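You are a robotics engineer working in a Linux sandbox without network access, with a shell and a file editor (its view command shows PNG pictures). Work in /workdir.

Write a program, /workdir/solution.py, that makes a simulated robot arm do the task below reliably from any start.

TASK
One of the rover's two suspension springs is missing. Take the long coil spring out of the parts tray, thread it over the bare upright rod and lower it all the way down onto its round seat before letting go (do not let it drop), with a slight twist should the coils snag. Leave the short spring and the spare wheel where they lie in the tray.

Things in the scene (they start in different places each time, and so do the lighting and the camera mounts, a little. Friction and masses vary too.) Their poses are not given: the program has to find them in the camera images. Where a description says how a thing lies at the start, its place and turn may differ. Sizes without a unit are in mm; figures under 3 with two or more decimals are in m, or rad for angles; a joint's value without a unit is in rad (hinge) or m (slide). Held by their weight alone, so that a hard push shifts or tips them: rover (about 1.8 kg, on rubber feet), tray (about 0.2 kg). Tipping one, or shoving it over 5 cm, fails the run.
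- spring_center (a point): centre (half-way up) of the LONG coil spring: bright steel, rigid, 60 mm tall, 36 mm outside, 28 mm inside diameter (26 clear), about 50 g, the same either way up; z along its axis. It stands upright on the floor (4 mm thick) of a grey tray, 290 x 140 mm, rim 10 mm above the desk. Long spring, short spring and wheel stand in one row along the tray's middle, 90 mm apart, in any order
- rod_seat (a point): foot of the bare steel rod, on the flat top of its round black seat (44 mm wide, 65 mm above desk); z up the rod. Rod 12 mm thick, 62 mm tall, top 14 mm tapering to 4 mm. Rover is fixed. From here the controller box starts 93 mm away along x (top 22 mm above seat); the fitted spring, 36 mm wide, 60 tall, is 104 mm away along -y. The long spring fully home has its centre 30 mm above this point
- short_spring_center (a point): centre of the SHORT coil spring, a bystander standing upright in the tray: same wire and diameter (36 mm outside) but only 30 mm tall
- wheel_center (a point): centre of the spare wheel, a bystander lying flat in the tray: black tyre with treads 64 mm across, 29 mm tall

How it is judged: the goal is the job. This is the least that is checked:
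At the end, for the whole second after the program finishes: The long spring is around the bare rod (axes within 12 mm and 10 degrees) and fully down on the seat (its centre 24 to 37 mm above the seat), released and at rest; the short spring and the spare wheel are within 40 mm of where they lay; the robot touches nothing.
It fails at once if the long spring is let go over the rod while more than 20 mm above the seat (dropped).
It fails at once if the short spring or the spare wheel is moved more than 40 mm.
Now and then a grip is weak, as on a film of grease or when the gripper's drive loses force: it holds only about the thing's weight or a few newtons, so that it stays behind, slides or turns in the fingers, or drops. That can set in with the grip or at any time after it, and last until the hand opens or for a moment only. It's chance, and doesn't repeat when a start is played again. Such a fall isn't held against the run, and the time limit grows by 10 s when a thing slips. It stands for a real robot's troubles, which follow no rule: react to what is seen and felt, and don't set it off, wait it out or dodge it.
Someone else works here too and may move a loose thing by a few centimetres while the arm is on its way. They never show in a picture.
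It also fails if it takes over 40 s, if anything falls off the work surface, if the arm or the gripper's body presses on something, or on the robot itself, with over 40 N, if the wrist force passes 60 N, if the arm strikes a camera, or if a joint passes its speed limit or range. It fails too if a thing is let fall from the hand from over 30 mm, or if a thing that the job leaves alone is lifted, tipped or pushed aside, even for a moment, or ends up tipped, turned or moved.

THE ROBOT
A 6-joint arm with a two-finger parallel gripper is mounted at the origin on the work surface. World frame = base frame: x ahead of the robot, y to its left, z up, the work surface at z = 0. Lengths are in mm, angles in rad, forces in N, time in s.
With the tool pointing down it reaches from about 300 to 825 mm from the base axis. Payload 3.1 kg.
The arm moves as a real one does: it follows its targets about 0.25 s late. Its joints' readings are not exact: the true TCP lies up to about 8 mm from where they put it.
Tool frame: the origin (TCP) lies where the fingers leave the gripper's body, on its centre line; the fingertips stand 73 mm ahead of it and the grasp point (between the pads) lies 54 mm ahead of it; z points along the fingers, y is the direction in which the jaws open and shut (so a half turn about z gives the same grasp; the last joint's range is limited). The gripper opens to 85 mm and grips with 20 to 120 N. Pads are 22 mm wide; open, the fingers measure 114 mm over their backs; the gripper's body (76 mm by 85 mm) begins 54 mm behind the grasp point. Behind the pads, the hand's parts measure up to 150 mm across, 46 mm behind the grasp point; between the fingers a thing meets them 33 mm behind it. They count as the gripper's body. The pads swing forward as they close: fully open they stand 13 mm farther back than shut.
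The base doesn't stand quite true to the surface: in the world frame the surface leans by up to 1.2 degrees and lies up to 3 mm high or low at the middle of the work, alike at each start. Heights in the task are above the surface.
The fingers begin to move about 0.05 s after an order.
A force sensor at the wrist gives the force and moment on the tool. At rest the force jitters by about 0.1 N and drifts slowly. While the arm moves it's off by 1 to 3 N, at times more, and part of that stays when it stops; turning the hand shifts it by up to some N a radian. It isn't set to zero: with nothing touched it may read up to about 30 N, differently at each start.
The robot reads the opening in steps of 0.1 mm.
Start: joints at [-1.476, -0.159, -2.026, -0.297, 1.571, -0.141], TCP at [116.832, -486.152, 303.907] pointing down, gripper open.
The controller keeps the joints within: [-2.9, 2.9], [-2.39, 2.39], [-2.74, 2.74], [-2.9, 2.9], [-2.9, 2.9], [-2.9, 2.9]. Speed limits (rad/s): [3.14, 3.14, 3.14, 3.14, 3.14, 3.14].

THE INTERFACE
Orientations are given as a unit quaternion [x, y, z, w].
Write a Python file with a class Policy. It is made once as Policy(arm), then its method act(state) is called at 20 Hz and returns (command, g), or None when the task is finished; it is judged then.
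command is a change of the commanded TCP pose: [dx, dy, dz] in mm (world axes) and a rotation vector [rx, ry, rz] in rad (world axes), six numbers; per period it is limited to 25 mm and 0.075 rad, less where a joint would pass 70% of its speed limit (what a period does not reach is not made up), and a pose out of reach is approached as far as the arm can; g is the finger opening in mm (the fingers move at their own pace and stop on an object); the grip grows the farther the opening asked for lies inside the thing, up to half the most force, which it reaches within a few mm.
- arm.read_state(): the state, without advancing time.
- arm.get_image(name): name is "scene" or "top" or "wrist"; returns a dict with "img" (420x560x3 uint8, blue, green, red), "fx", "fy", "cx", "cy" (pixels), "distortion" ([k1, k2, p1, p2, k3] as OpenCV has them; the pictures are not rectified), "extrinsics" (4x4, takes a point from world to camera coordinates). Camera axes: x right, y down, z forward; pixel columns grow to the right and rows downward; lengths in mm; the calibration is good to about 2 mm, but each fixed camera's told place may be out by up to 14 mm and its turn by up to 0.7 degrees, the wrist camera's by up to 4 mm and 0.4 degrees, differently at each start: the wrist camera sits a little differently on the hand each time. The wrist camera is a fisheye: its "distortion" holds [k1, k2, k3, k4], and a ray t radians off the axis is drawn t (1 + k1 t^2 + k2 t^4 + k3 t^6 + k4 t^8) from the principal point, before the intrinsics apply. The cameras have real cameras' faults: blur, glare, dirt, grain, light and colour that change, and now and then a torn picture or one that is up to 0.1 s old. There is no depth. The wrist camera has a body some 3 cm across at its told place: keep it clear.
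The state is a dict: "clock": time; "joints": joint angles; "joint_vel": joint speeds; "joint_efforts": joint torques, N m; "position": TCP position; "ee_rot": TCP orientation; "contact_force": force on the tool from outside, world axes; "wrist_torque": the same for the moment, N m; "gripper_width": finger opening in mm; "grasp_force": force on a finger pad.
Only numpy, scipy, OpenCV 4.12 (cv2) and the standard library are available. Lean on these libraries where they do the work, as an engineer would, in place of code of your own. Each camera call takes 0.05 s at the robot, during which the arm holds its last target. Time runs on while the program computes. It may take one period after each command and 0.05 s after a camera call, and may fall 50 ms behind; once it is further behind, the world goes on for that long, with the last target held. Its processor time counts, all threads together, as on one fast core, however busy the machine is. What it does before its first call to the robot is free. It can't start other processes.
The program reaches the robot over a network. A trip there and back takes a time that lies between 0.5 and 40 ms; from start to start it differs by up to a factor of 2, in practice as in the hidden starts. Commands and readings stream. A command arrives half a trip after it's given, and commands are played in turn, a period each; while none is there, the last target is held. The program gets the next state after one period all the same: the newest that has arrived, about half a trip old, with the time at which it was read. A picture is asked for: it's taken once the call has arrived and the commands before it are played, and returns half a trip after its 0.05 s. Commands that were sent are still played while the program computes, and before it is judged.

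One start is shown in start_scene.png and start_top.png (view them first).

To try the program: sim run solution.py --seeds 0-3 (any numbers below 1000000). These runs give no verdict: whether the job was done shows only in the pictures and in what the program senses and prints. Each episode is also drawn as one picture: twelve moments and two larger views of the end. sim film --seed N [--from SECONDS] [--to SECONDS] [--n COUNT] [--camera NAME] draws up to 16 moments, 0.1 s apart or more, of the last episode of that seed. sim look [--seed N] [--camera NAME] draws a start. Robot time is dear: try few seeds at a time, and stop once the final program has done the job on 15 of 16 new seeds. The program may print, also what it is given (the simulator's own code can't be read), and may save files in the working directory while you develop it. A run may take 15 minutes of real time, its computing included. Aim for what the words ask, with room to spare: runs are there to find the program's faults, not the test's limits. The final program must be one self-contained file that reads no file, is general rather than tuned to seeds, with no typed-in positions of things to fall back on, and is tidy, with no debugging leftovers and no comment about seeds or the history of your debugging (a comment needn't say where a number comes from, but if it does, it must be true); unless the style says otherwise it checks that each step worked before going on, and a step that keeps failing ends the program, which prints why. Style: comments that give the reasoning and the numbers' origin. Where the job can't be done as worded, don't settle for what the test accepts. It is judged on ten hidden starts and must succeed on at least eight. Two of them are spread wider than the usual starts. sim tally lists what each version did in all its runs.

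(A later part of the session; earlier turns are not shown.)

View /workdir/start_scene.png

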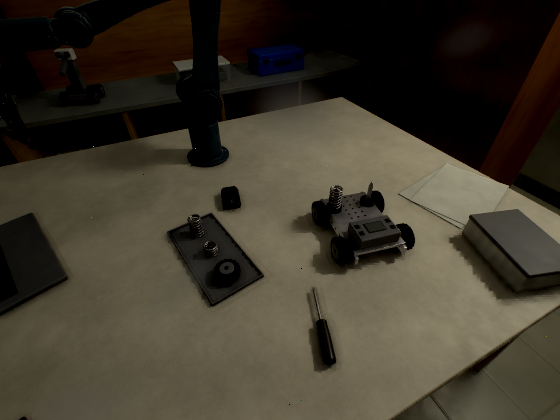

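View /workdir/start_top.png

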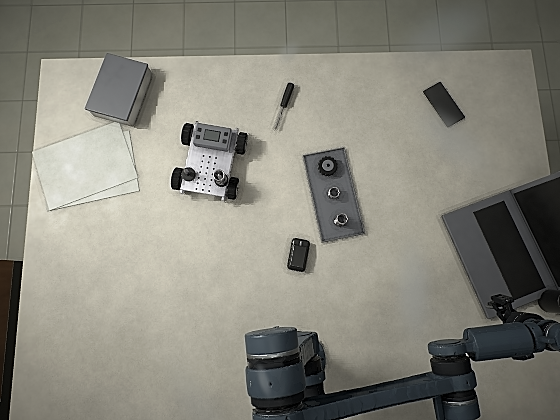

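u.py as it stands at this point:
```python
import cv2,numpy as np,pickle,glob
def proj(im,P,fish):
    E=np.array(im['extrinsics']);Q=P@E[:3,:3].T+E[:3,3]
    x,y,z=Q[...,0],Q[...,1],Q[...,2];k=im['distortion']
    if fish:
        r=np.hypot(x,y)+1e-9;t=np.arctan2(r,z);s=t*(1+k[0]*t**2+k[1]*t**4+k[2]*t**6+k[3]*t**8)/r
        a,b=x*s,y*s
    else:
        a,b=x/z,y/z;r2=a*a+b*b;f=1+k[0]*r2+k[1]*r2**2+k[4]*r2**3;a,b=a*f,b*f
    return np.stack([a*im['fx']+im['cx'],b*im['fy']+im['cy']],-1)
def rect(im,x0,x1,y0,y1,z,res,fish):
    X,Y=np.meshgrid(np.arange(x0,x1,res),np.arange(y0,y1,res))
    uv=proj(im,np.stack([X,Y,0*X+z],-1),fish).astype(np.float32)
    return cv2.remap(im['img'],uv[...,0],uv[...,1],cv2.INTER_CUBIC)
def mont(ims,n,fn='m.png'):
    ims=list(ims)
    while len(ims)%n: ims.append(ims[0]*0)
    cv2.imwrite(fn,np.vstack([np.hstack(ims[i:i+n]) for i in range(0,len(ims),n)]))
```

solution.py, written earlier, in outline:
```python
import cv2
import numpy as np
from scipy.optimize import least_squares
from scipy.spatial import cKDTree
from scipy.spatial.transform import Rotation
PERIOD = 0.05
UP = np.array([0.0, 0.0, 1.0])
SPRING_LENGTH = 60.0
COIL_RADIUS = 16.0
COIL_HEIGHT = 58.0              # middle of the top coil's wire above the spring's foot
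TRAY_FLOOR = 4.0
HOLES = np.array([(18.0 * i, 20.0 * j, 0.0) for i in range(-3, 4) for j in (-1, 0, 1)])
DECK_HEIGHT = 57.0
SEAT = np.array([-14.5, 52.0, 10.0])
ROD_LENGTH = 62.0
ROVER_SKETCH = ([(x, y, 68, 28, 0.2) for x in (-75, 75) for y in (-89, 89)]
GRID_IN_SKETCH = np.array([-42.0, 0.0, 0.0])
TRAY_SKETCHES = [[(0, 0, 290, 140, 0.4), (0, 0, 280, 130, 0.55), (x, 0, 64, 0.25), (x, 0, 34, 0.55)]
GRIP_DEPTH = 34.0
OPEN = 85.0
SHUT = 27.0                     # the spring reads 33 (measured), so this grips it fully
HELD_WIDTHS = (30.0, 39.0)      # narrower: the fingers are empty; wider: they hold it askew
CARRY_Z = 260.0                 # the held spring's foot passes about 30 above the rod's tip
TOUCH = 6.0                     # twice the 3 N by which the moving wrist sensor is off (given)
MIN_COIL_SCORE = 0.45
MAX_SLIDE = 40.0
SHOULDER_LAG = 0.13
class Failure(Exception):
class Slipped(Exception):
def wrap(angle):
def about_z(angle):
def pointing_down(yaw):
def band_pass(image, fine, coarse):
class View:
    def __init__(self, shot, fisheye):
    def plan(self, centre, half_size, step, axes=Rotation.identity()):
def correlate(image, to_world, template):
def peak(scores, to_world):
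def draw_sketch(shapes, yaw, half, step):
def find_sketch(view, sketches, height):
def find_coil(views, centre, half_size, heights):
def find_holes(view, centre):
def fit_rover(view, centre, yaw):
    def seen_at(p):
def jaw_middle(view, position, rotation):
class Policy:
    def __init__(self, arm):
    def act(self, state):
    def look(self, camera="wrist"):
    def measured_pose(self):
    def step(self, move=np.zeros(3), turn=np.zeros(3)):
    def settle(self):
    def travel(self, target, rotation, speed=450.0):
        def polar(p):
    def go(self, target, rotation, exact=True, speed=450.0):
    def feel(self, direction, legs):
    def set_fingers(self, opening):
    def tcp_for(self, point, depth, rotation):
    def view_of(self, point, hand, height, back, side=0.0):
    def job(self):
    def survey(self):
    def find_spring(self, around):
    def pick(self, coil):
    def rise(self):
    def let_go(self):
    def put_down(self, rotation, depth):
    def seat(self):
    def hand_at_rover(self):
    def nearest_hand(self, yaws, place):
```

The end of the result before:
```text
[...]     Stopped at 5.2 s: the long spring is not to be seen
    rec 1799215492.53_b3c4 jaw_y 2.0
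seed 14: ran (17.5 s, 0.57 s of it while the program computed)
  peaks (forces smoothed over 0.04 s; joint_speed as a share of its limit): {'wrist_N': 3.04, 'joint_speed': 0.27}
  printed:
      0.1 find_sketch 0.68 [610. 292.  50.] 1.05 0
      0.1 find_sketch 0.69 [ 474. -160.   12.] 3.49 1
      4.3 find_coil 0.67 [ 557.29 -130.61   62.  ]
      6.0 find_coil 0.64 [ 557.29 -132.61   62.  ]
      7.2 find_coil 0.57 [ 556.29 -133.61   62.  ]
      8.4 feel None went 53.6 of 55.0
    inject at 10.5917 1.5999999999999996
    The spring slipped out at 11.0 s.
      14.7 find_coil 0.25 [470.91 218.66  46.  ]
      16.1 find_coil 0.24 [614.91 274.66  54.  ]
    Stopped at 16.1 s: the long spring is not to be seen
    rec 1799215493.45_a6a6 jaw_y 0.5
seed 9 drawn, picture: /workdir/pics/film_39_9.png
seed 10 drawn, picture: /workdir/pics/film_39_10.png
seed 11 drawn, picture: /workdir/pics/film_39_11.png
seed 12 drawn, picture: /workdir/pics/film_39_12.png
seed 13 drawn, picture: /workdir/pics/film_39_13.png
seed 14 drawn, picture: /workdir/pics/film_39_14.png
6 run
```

```bash
cd /workdir; python3 -c "
from u import *
F=['1799215466.63_bf95','1799215466.51_591d','1799215466.67_6400','1799215466.59_00e0','1799215492.53_b3c4','1799215493.45_a6a6']
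D=[pickle.load(open(f'data/r_{f}.pkl','rb'))[0] for f in F]
mont([(255*(d[k][1]['img']/255.)**.7).astype(np.uint8) for d in D for k in(-2,-1)],4)
"
```

View /workdir/m.png

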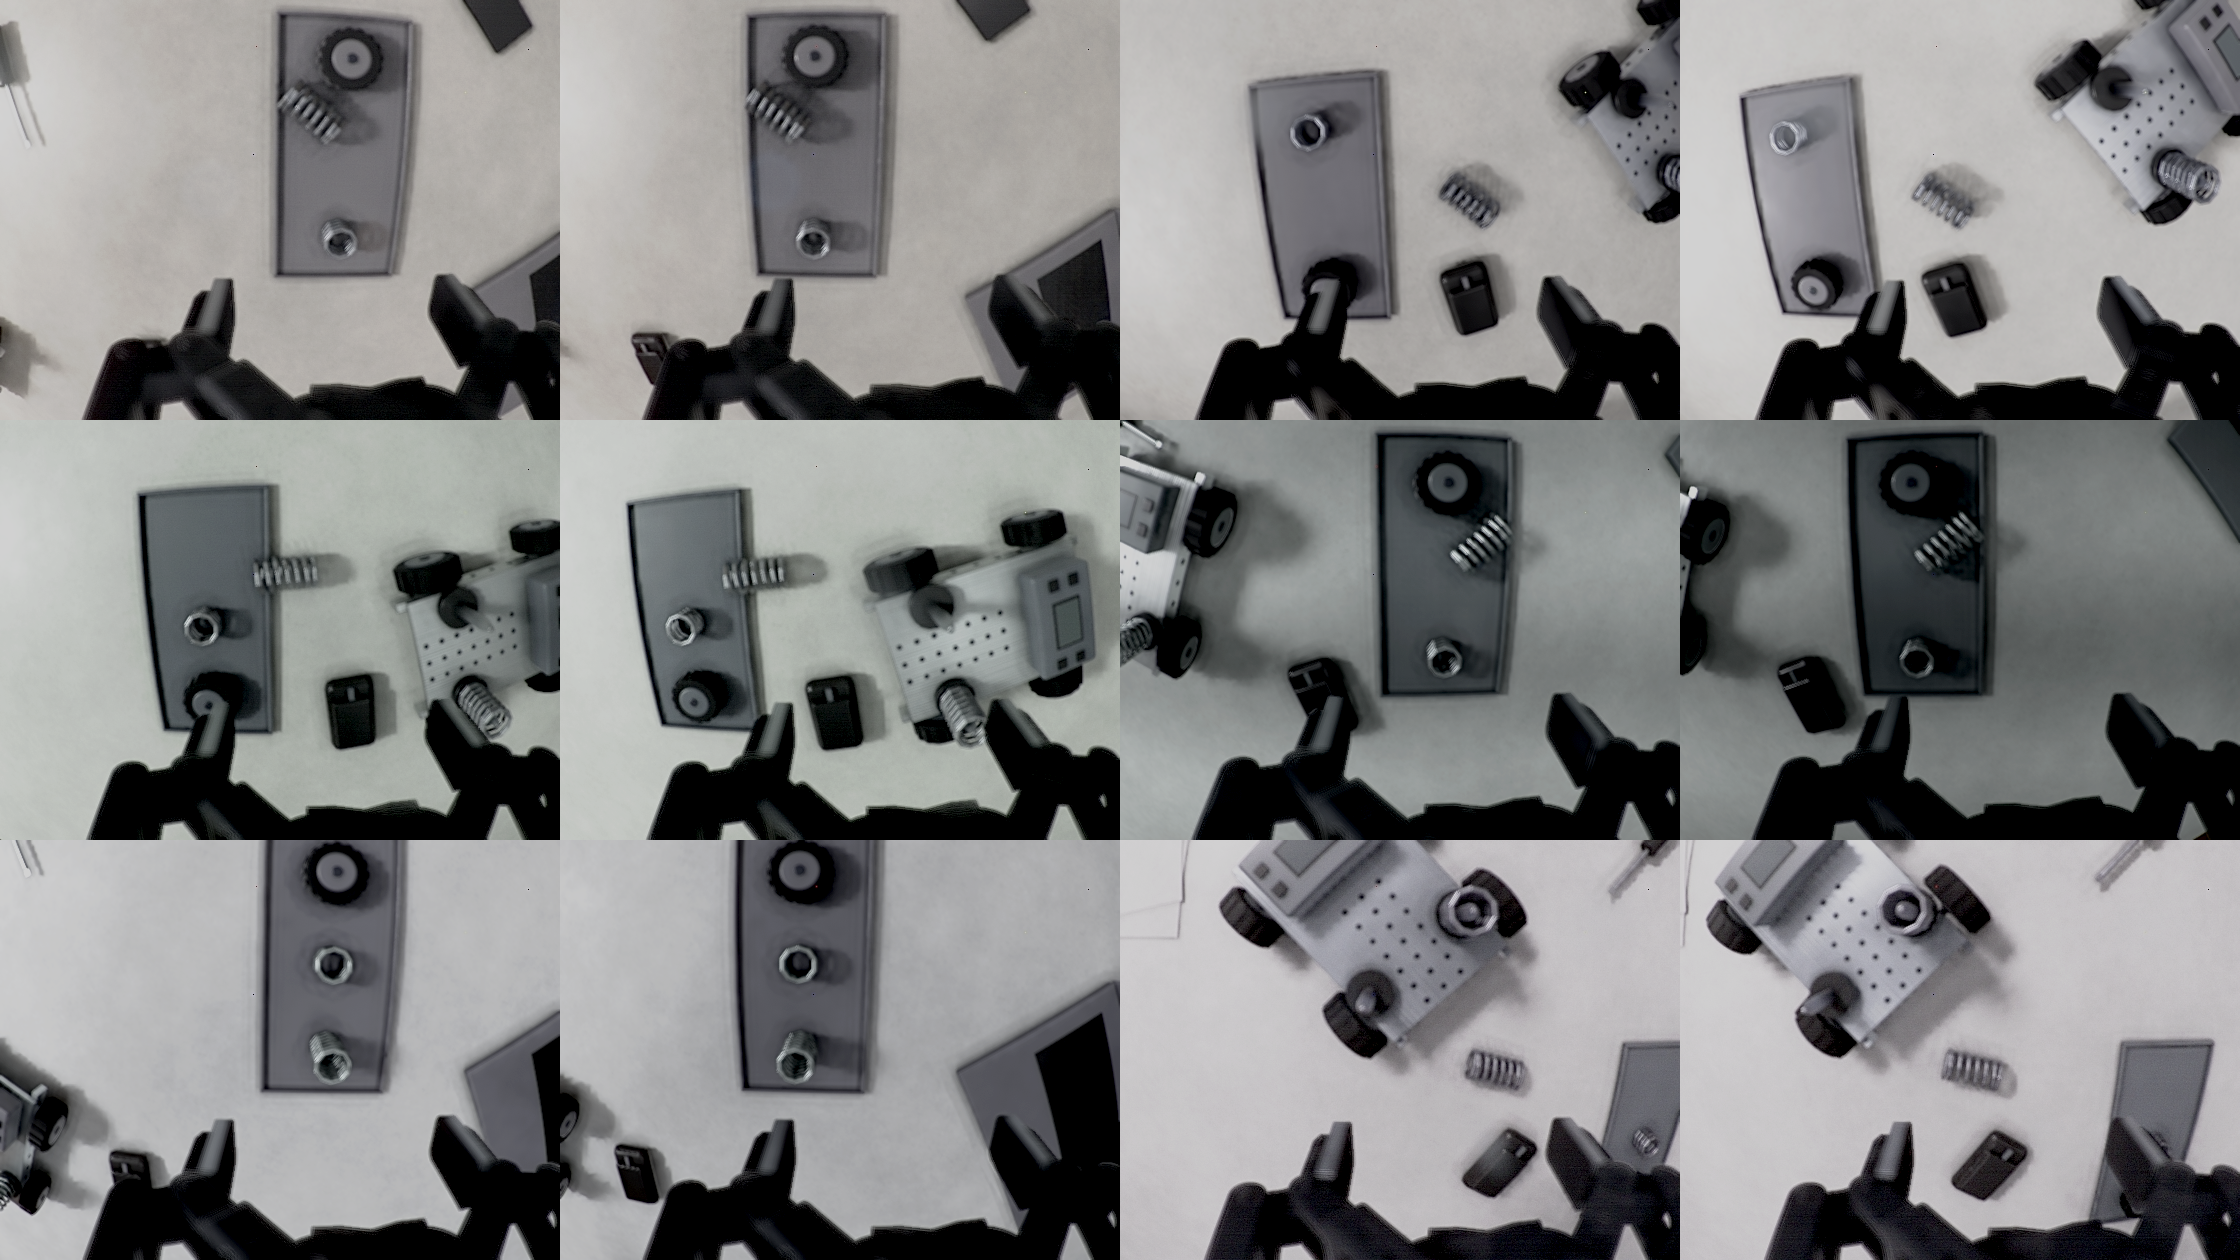

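```bash
cd /workdir; cat > t2.py <<'E'
from u import *
from solution import *
import time
np.set_printoptions(precision=2,suppress=True,linewidth=200)
PITCH=9.
def find_lying(views,centre,half,z,PITCH=PITCH,step=1.5):
    plans=[v.plan(np.r_[centre[:2],z],half,step) for v in views]
    found=[]
    y,x=np.mgrid[-24:25,-24:25]*step
    for yaw in np.radians(np.arange(0,180,7.5)):
        a=x*np.cos(yaw)+y*np.sin(yaw);b=-x*np.sin(yaw)+y*np.cos(yaw)
        box=((abs(a)<28)&(abs(b)<15)).astype(np.float32);box/=box.sum()
        gs=[cv2.getGaborKernel((21,21),5/step,yaw,PITCH/step,1.,ph,cv2.CV_32F) for ph in(0,np.pi/2)]
        gs=[(g-g.mean())/np.abs(g).sum() for g in gs]
        sc=[]
        for im,A in plans:
            im=band_pass(im,.5,3)
            e=cv2.magnitude(*[cv2.filter2D(im,-1,g) for g in gs])
            tot=np.sqrt(cv2.GaussianBlur(im*im,(0,0),5/step))
            sc.append(cv2.filter2D(e/(tot+.04),-1,box))
        found.append((*peak(np.min(sc,0),A),yaw,np.min(sc,0)))
    M=np.max([f[3] for f in found],0);b=max(found,key=lambda f:f[0])
    l=np.unravel_index(M.argmax(),M.shape);M2=M.copy();cv2.circle(M2,(int(l[1]),int(l[0])),35,0,-1)
    return b[:3],M2.max()
if __name__=='__main__':
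  F=['1799215466.63_bf95','1799215466.51_591d','1799215466.67_6400','1799215466.59_00e0','1799215492.53_b3c4','1799215493.45_a6a6']
  D=[pickle.load(open(f'data/r_{f}.pkl','rb'))[0] for f in F];out=[];o2=[]
  for d in D:
    vs=[View(d[k][1],1) for k in(-2,-1)];c=(d[-1][2]['position']+d[-2][2]['position'])/2
    for P in(8,9,10,11):
        t=time.time();(q,p,a),s=find_lying(vs,c,220,17,P);print(P,round(q,2),p,round(a,2),'second',round(s,2),round(time.time()-t,2))
    (q,p,a),s=find_lying(vs,c,220,17,9.5);print([round(find_lying(vs,p,60,z,9.5)[0][0],2) for z in(5,17,30,45,75)])
    for v,o in zip(vs,(out,o2)):
        I=v.plan(p,45,.25,about_z(a))[0];I=cv2.cvtColor(cv2.normalize(I,None,0,255,cv2.NORM_MINMAX).astype(np.uint8),8);cv2.rectangle(I,(60,108),(300,252),(0,0,255));o.append(I)
  mont(out+o2,6)
E
python3 t2.py
```

View /workdir/m.png

```text
8 0.53 [ 674.29 -294.99   17.  ] 0.79 second 0.34 0.76
9 0.63 [ 674.29 -294.99   17.  ] 0.79 second 0.38 0.71
10 0.66 [ 674.29 -294.99   17.  ] 0.79 second 0.4 0.71
11 0.65 [ 672.79 -294.99   17.  ] 0.79 second 0.41 0.71
[0.67, 0.65, 0.63, 0.59, 0.5]
8 0.3 [441.23  -8.32  17.  ] 1.05 second 0.28 0.98
9 0.38 [526.73 204.68  17.  ] 1.31 second 0.35 0.98
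10 0.47 [526.73 204.68  17.  ] 1.31 second 0.37 0.97
11 0.55 [528.23 204.68  17.  ] 1.31 second 0.41 0.83
[0.27, 0.28, 0.24, 0.25, 0.4]
8 0.59 [518.3   89.59  17.  ] 1.57 second 0.31 0.87
9 0.72 [516.8   89.59  17.  ] 1.57 second 0.36 0.95
10 0.72 [516.8   91.09  17.  ] 1.57 second 0.47 0.98
11 0.68 [516.8   95.59  17.  ] 1.57 second 0.56 0.97
[0.73, 0.72, 0.7, 0.66, 0.54]
8 0.61 [ 437.94 -190.47   17.  ] 1.83 second 0.36 0.98
9 0.73 [ 437.94 -188.97   17.  ] 1.83 second 0.39 1.0
10 0.76 [ 436.44 -184.47   17.  ] 1.83 second 0.42 0.92
11 0.73 [ 434.94 -181.47   17.  ] 1.83 second 0.45 0.84
[0.75, 0.75, 0.73, 0.7, 0.59]
8 0.32 [ 649.43 -386.64   17.  ] 1.31 second 0.28 0.86
9 0.37 [ 644.93 -386.64   17.  ] 1.31 second 0.34 0.85
10 0.38 [ 641.93 -385.14   17.  ] 1.31 second 0.37 0.84
11 0.39 [ 569.93 -322.14   17.  ] 1.05 second 0.39 0.83
[0.38, 0.38, 0.37, 0.36, 0.33]
8 0.56 [498.62 104.37  17.  ] 1.83 second 0.3 0.78
9 0.65 [498.62 104.37  17.  ] 1.83 second 0.35 0.76
10 0.65 [497.12 108.87  17.  ] 1.83 second 0.39 0.83
11 0.61 [497.12 110.37  17.  ] 1.83 second 0.45 0.82
[0.67, 0.66, 0.63, 0.59, 0.46]
```

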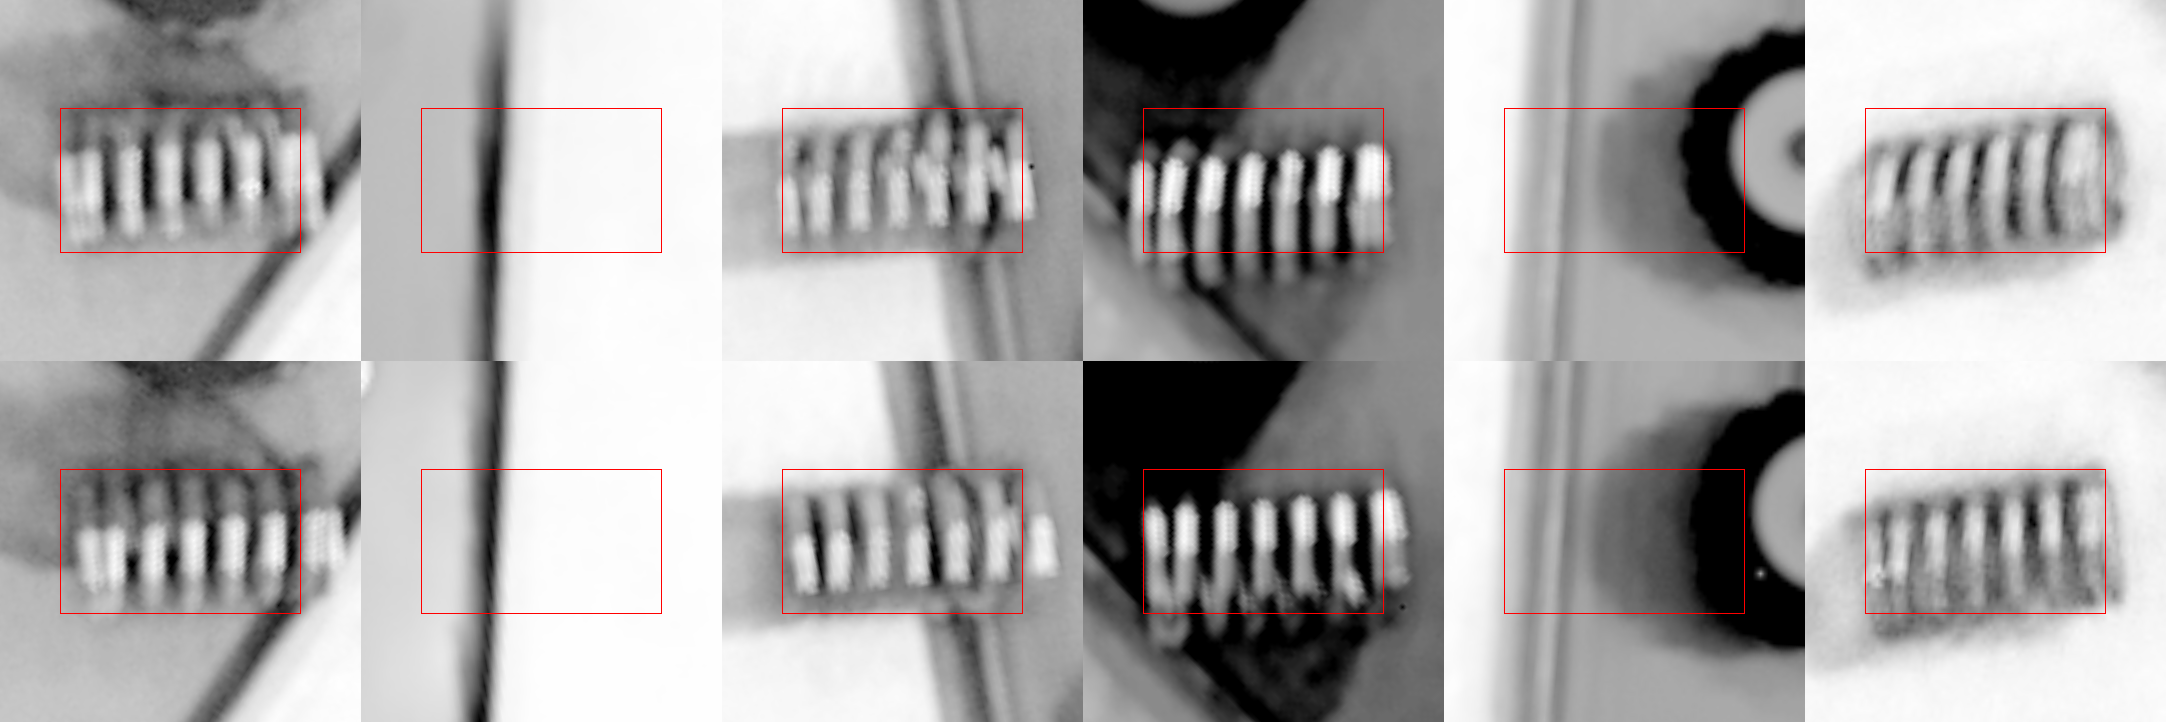

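```bash
cd /workdir; cat > t2.py <<'E'
from u import *
from solution import *
import time
np.set_printoptions(precision=2,suppress=True,linewidth=200)
def find_lying(views,centre,half,heights,PITCH=9.4,step=1.5,yaws=np.radians(np.arange(0,180,10)),SL=.1):
    y,x=np.mgrid[-9:10,-19:20]*step
    ph=2*np.pi*(x+SL*y)/PITCH;T=[np.float32(f(ph)) for f in(np.cos,np.sin)]
    found=[]
    for z in heights:
      for yaw in yaws:
        sc=[]
        for v in views:
            im,A=v.plan(np.r_[centre[:2],z],half,step,about_z(yaw));im=band_pass(im,.5,2)
            e=cv2.magnitude(*[cv2.filter2D(im,-1,t/t.size) for t in T])
            tot=np.sqrt(cv2.blur(im*im,T[0].shape[::-1])+.02**2)
            sc.append(e/tot*2**.5)
        found.append((*peak(np.min(sc,0),A),yaw))
    b=max(found,key=lambda f:f[0])
    return b,max([f[0] for f in found if np.linalg.norm((f[1]-b[1])[:2])>40]+[0])
if __name__=='__main__':
  F=['1799215466.63_bf95','1799215466.51_591d','1799215466.67_6400','1799215466.59_00e0','1799215492.53_b3c4','1799215493.45_a6a6']
  D=[pickle.load(open(f'data/r_{f}.pkl','rb'))[0] for f in F];out=[];o2=[]
  for d in D:
    vs=[View(d[k][1],1) for k in(-2,-1)];c=(d[-1][2]['position']+d[-2][2]['position'])/2
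    for P in(9,9.4,9.8):
        t=time.time();(q,p,a),s=find_lying(vs,c,220,[20,75],P);print(P,round(q,2),p,round(a,2),'second',round(s,2),round(time.time()-t,2))
    (q,p,a),s=find_lying(vs,c,220,[20]);print([round(find_lying(vs,p,80,[z])[0][0],2) for z in(5,17,30,45,75)])
    (q,p,a),s=find_lying(vs,p,60,[20],yaws=a+np.radians(np.arange(-10,11,2)))
    for v,o in zip(vs,(out,o2)):
        I=v.plan(p,45,.25,about_z(a))[0];I=cv2.cvtColor(cv2.normalize(I,None,0,255,cv2.NORM_MINMAX).astype(np.uint8),8);cv2.rectangle(I,(60,108),(300,252),(0,0,255));o.append(I)
  mont(out+o2,6)
E
python3 t2.py
```

View /workdir/m.png

```text
9 0.55 [ 665.78 -304.6    20.  ] 0.7 second 0.5 0.87
9.4 0.66 [ 673.05 -294.58   20.  ] 0.7 second 0.49 0.81
9.8 0.73 [ 675.34 -292.66   20.  ] 0.7 second 0.46 0.8
[0.58, 0.65, 0.7, 0.66, 0.42]
9 0.47 [467.24  61.2   20.  ] 1.22 second 0.41 0.8
9.4 0.48 [447.18 -15.71  20.  ] 0.7 second 0.44 0.79
9.8 0.49 [443.74 -18.6   20.  ] 0.7 second 0.45 0.78
[0.41, 0.47, 0.48, 0.42, 0.32]
9 0.58 [514.06  76.23  20.  ] 1.4 second 0.47 1.03
9.4 0.69 [517.1   84.84  20.  ] 1.4 second 0.47 0.99
9.8 0.69 [518.14  90.74  20.  ] 1.4 second 0.44 0.82
[0.61, 0.68, 0.68, 0.63, 0.41]
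9 0.65 [ 441.27 -201.1    20.  ] 1.75 second 0.48 0.89
9.4 0.74 [ 438.23 -192.49   20.  ] 1.75 second 0.46 0.84
9.8 0.75 [ 435.19 -183.89   20.  ] 1.75 second 0.45 0.94
[0.67, 0.73, 0.76, 0.72, 0.48]
9 0.48 [ 640.27 -402.63   20.  ] 1.22 second 0.38 0.88
9.4 0.49 [ 716.26 -399.96   20.  ] 1.22 second 0.43 0.89
9.8 0.45 [ 639.5  -395.96   20.  ] 1.22 second 0.44 1.1
[0.5, 0.49, 0.5, 0.48, 0.41]
9 0.67 [500.06  97.6   20.  ] 1.75 second 0.44 0.87
9.4 0.73 [497.8  101.77  20.  ] 1.75 second 0.46 0.95
9.8 0.67 [497.8  101.77  20.  ] 1.75 second 0.46 0.9
[0.7, 0.73, 0.69, 0.56, 0.38]
```

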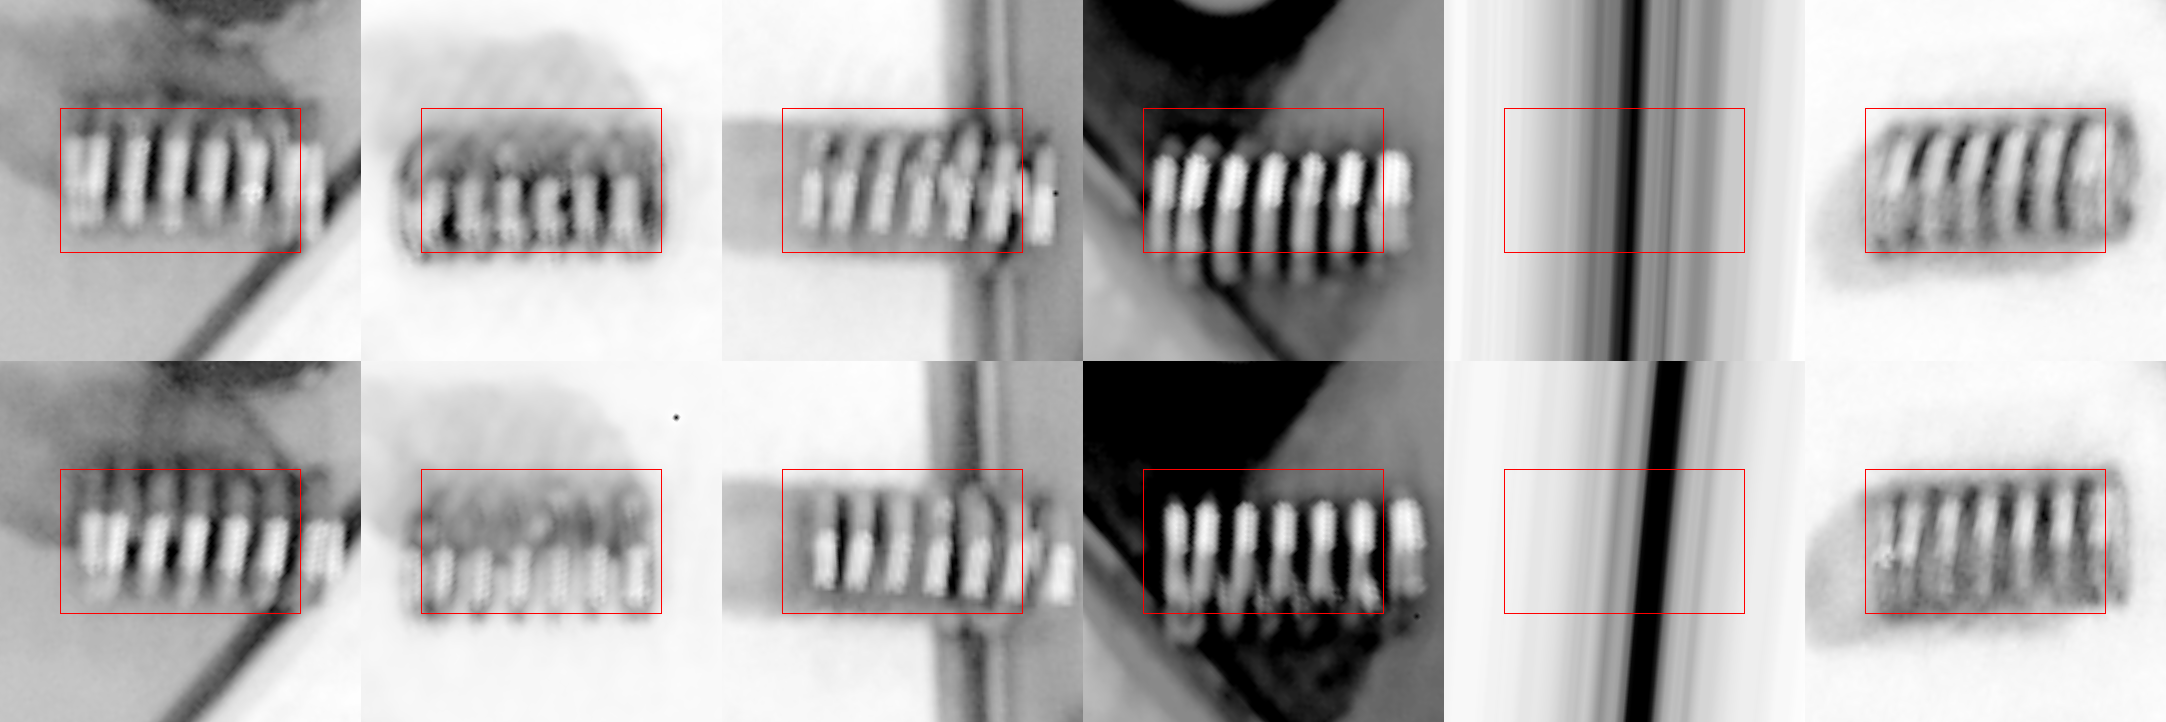

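```bash
cd /workdir; cat > t2.py <<'E'
from u import *
from solution import *
import time
np.set_printoptions(precision=2,suppress=True,linewidth=200)
def find_lying(views,centre,half,heights,yaws=np.radians(np.arange(0,180,10)),floor=.02,PITCH=9.6,step=1.6):
    found=[];third=11
    for z in heights:
      for yaw in yaws:
        sc=0
        for v in views:
            im,A=v.plan(np.r_[centre[:2],z],half,step,about_z(yaw));im=band_pass(im,.5,2)
            y,x=np.indices(im.shape,np.float32);ph=np.float32(2*np.pi*step/PITCH)*(x+np.float32(.1)*y)
            w=cv2.blur(im*np.cos(ph),(third,17))+1j*cv2.blur(im*np.sin(ph),(third,17))
            parts=[np.roll(w,k*third,1) for k in(-1,0,1)]
            e=np.minimum(np.abs(sum(parts))/3,1.5*np.min(np.abs(parts),0))
            sc=sc+e/np.sqrt(cv2.blur(im*im,(3*third,17))+floor**2)*2**.5/len(views)
        found.append((*peak(sc,A),yaw))
    b=max(found,key=lambda f:f[0])
    return b,max([f[0] for f in found if np.linalg.norm((f[1]-b[1])[:2])>40]+[0])
if __name__=='__main__':
  F=['1799215466.63_bf95','1799215466.51_591d','1799215466.67_6400','1799215466.59_00e0','1799215492.53_b3c4','1799215493.45_a6a6']
  D=[pickle.load(open(f'data/r_{f}.pkl','rb'))[0] for f in F];out=[];o2=[]
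  for d in D:
    vs=[View(d[k][1],1) for k in(-2,-1)];c=(d[-1][2]['position']+d[-2][2]['position'])/2
    t=time.time();(q,p,a),s=find_lying(vs,c,220,[20,75]);print(round(q,2),p,round(a,2),'second',round(s,2),round(time.time()-t,2))
    (q,p,a),s=find_lying(vs,p,50,[20],yaws=a+np.radians(np.arange(-10,11,2)),floor=1)
    for v,o in zip(vs,(out,o2)):
        I=v.plan(p,45,.25,about_z(a))[0];I=cv2.cvtColor(cv2.normalize(I,None,0,255,cv2.NORM_MINMAX).astype(np.uint8),8);cv2.rectangle(I,(60,108),(300,252),(0,0,255));o.append(I)
  mont(out+o2,6)
E
python3 t2.py
cat > t3.py <<'E'
from u import *
from solution import *
from scipy.ndimage import maximum_filter
np.set_printoptions(precision=2,suppress=True,linewidth=200)
radius = np.hypot(*np.mgrid[-22:23, -22:23])
ring = band_pass(np.exp(-0.5 * ((radius - COIL_RADIUS) / 1.8) ** 2).astype(np.float32), 0.5, 3)
for f in sorted(glob.glob('data/r_*')):
    d=pickle.load(open(f,'rb'))[0];H=[r for r in d if r[0]=='wrist' and r[2]['position'][2]>302]
    print(f)
    for pair in ([H[:2],H[-2:]] if len(H)>3 else [H[:2]]):
        vs=[View(r[1],1) for r in pair];c=np.mean([r[2]['position'] for r in pair],0);zs=np.arange(22,83,4.);V=[]
        for z in zs:
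            t=0
            for v in vs:
                im,A=v.plan(np.r_[c[:2],z],190,1.);s,A=correlate(band_pass(im,.7,3),A,ring);t=t+s/2
            V.append(t)
        V=np.array(V);M=V.max(0);r,cc=np.nonzero((M==cv2.dilate(M,np.ones((35,35))))&(M>.3))
        print('   ',[(round(float(M[a,b]),2),int(zs[V[:,a,b].argmax()])) for a,b in zip(r,cc)])
E
python3 t3.py
```

View /workdir/m.png

```text
0.78 [ 677.16 -292.96   20.  ] 0.7 second 0.46 0.32
0.58 [444.26 -16.73  20.  ] 0.7 second 0.45 0.25
0.78 [517.37  86.92  20.  ] 1.4 second 0.4 0.24
0.8 [ 434.76 -186.61   20.  ] 1.75 second 0.45 0.24
0.47 [ 643.71 -392.28   20.  ] 1.22 second 0.46 0.25
0.77 [496.88 104.65  20.  ] 1.75 second 0.61 0.27
data/r_1799215299.87.pkl
    [(0.62, 34), (0.63, 62), (0.62, 30)]
    [(0.62, 34), (0.64, 30)]
data/r_1799215299.92.pkl
    [(0.34, 46), (0.74, 62), (0.65, 30), (0.31, 38), (0.67, 30)]
data/r_1799215466.51_591d.pkl
    [(0.67, 30), (0.63, 58), (0.51, 34)]
    [(0.69, 34), (0.38, 50)]
data/r_1799215466.59_00e0.pkl
    [(0.66, 34), (0.72, 62), (0.74, 34)]
    [(0.7, 34), (0.7, 34)]
data/r_1799215466.63_bf95.pkl
    [(0.69, 38), (0.66, 66), (0.65, 34)]
    [(0.69, 38), (0.59, 34)]
data/r_1799215466.67_6400.pkl
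    [(0.68, 62), (0.7, 30), (0.61, 30)]
    [(0.36, 66), (0.31, 22), (0.3, 54), (0.65, 30), (0.55, 34)]
data/r_1799215492.53_b3c4.pkl
    [(0.69, 38), (0.71, 34), (0.61, 66)]
data/r_1799215493.45_a6a6.pkl
    [(0.56, 34), (0.61, 30), (0.67, 62)]
    []
```

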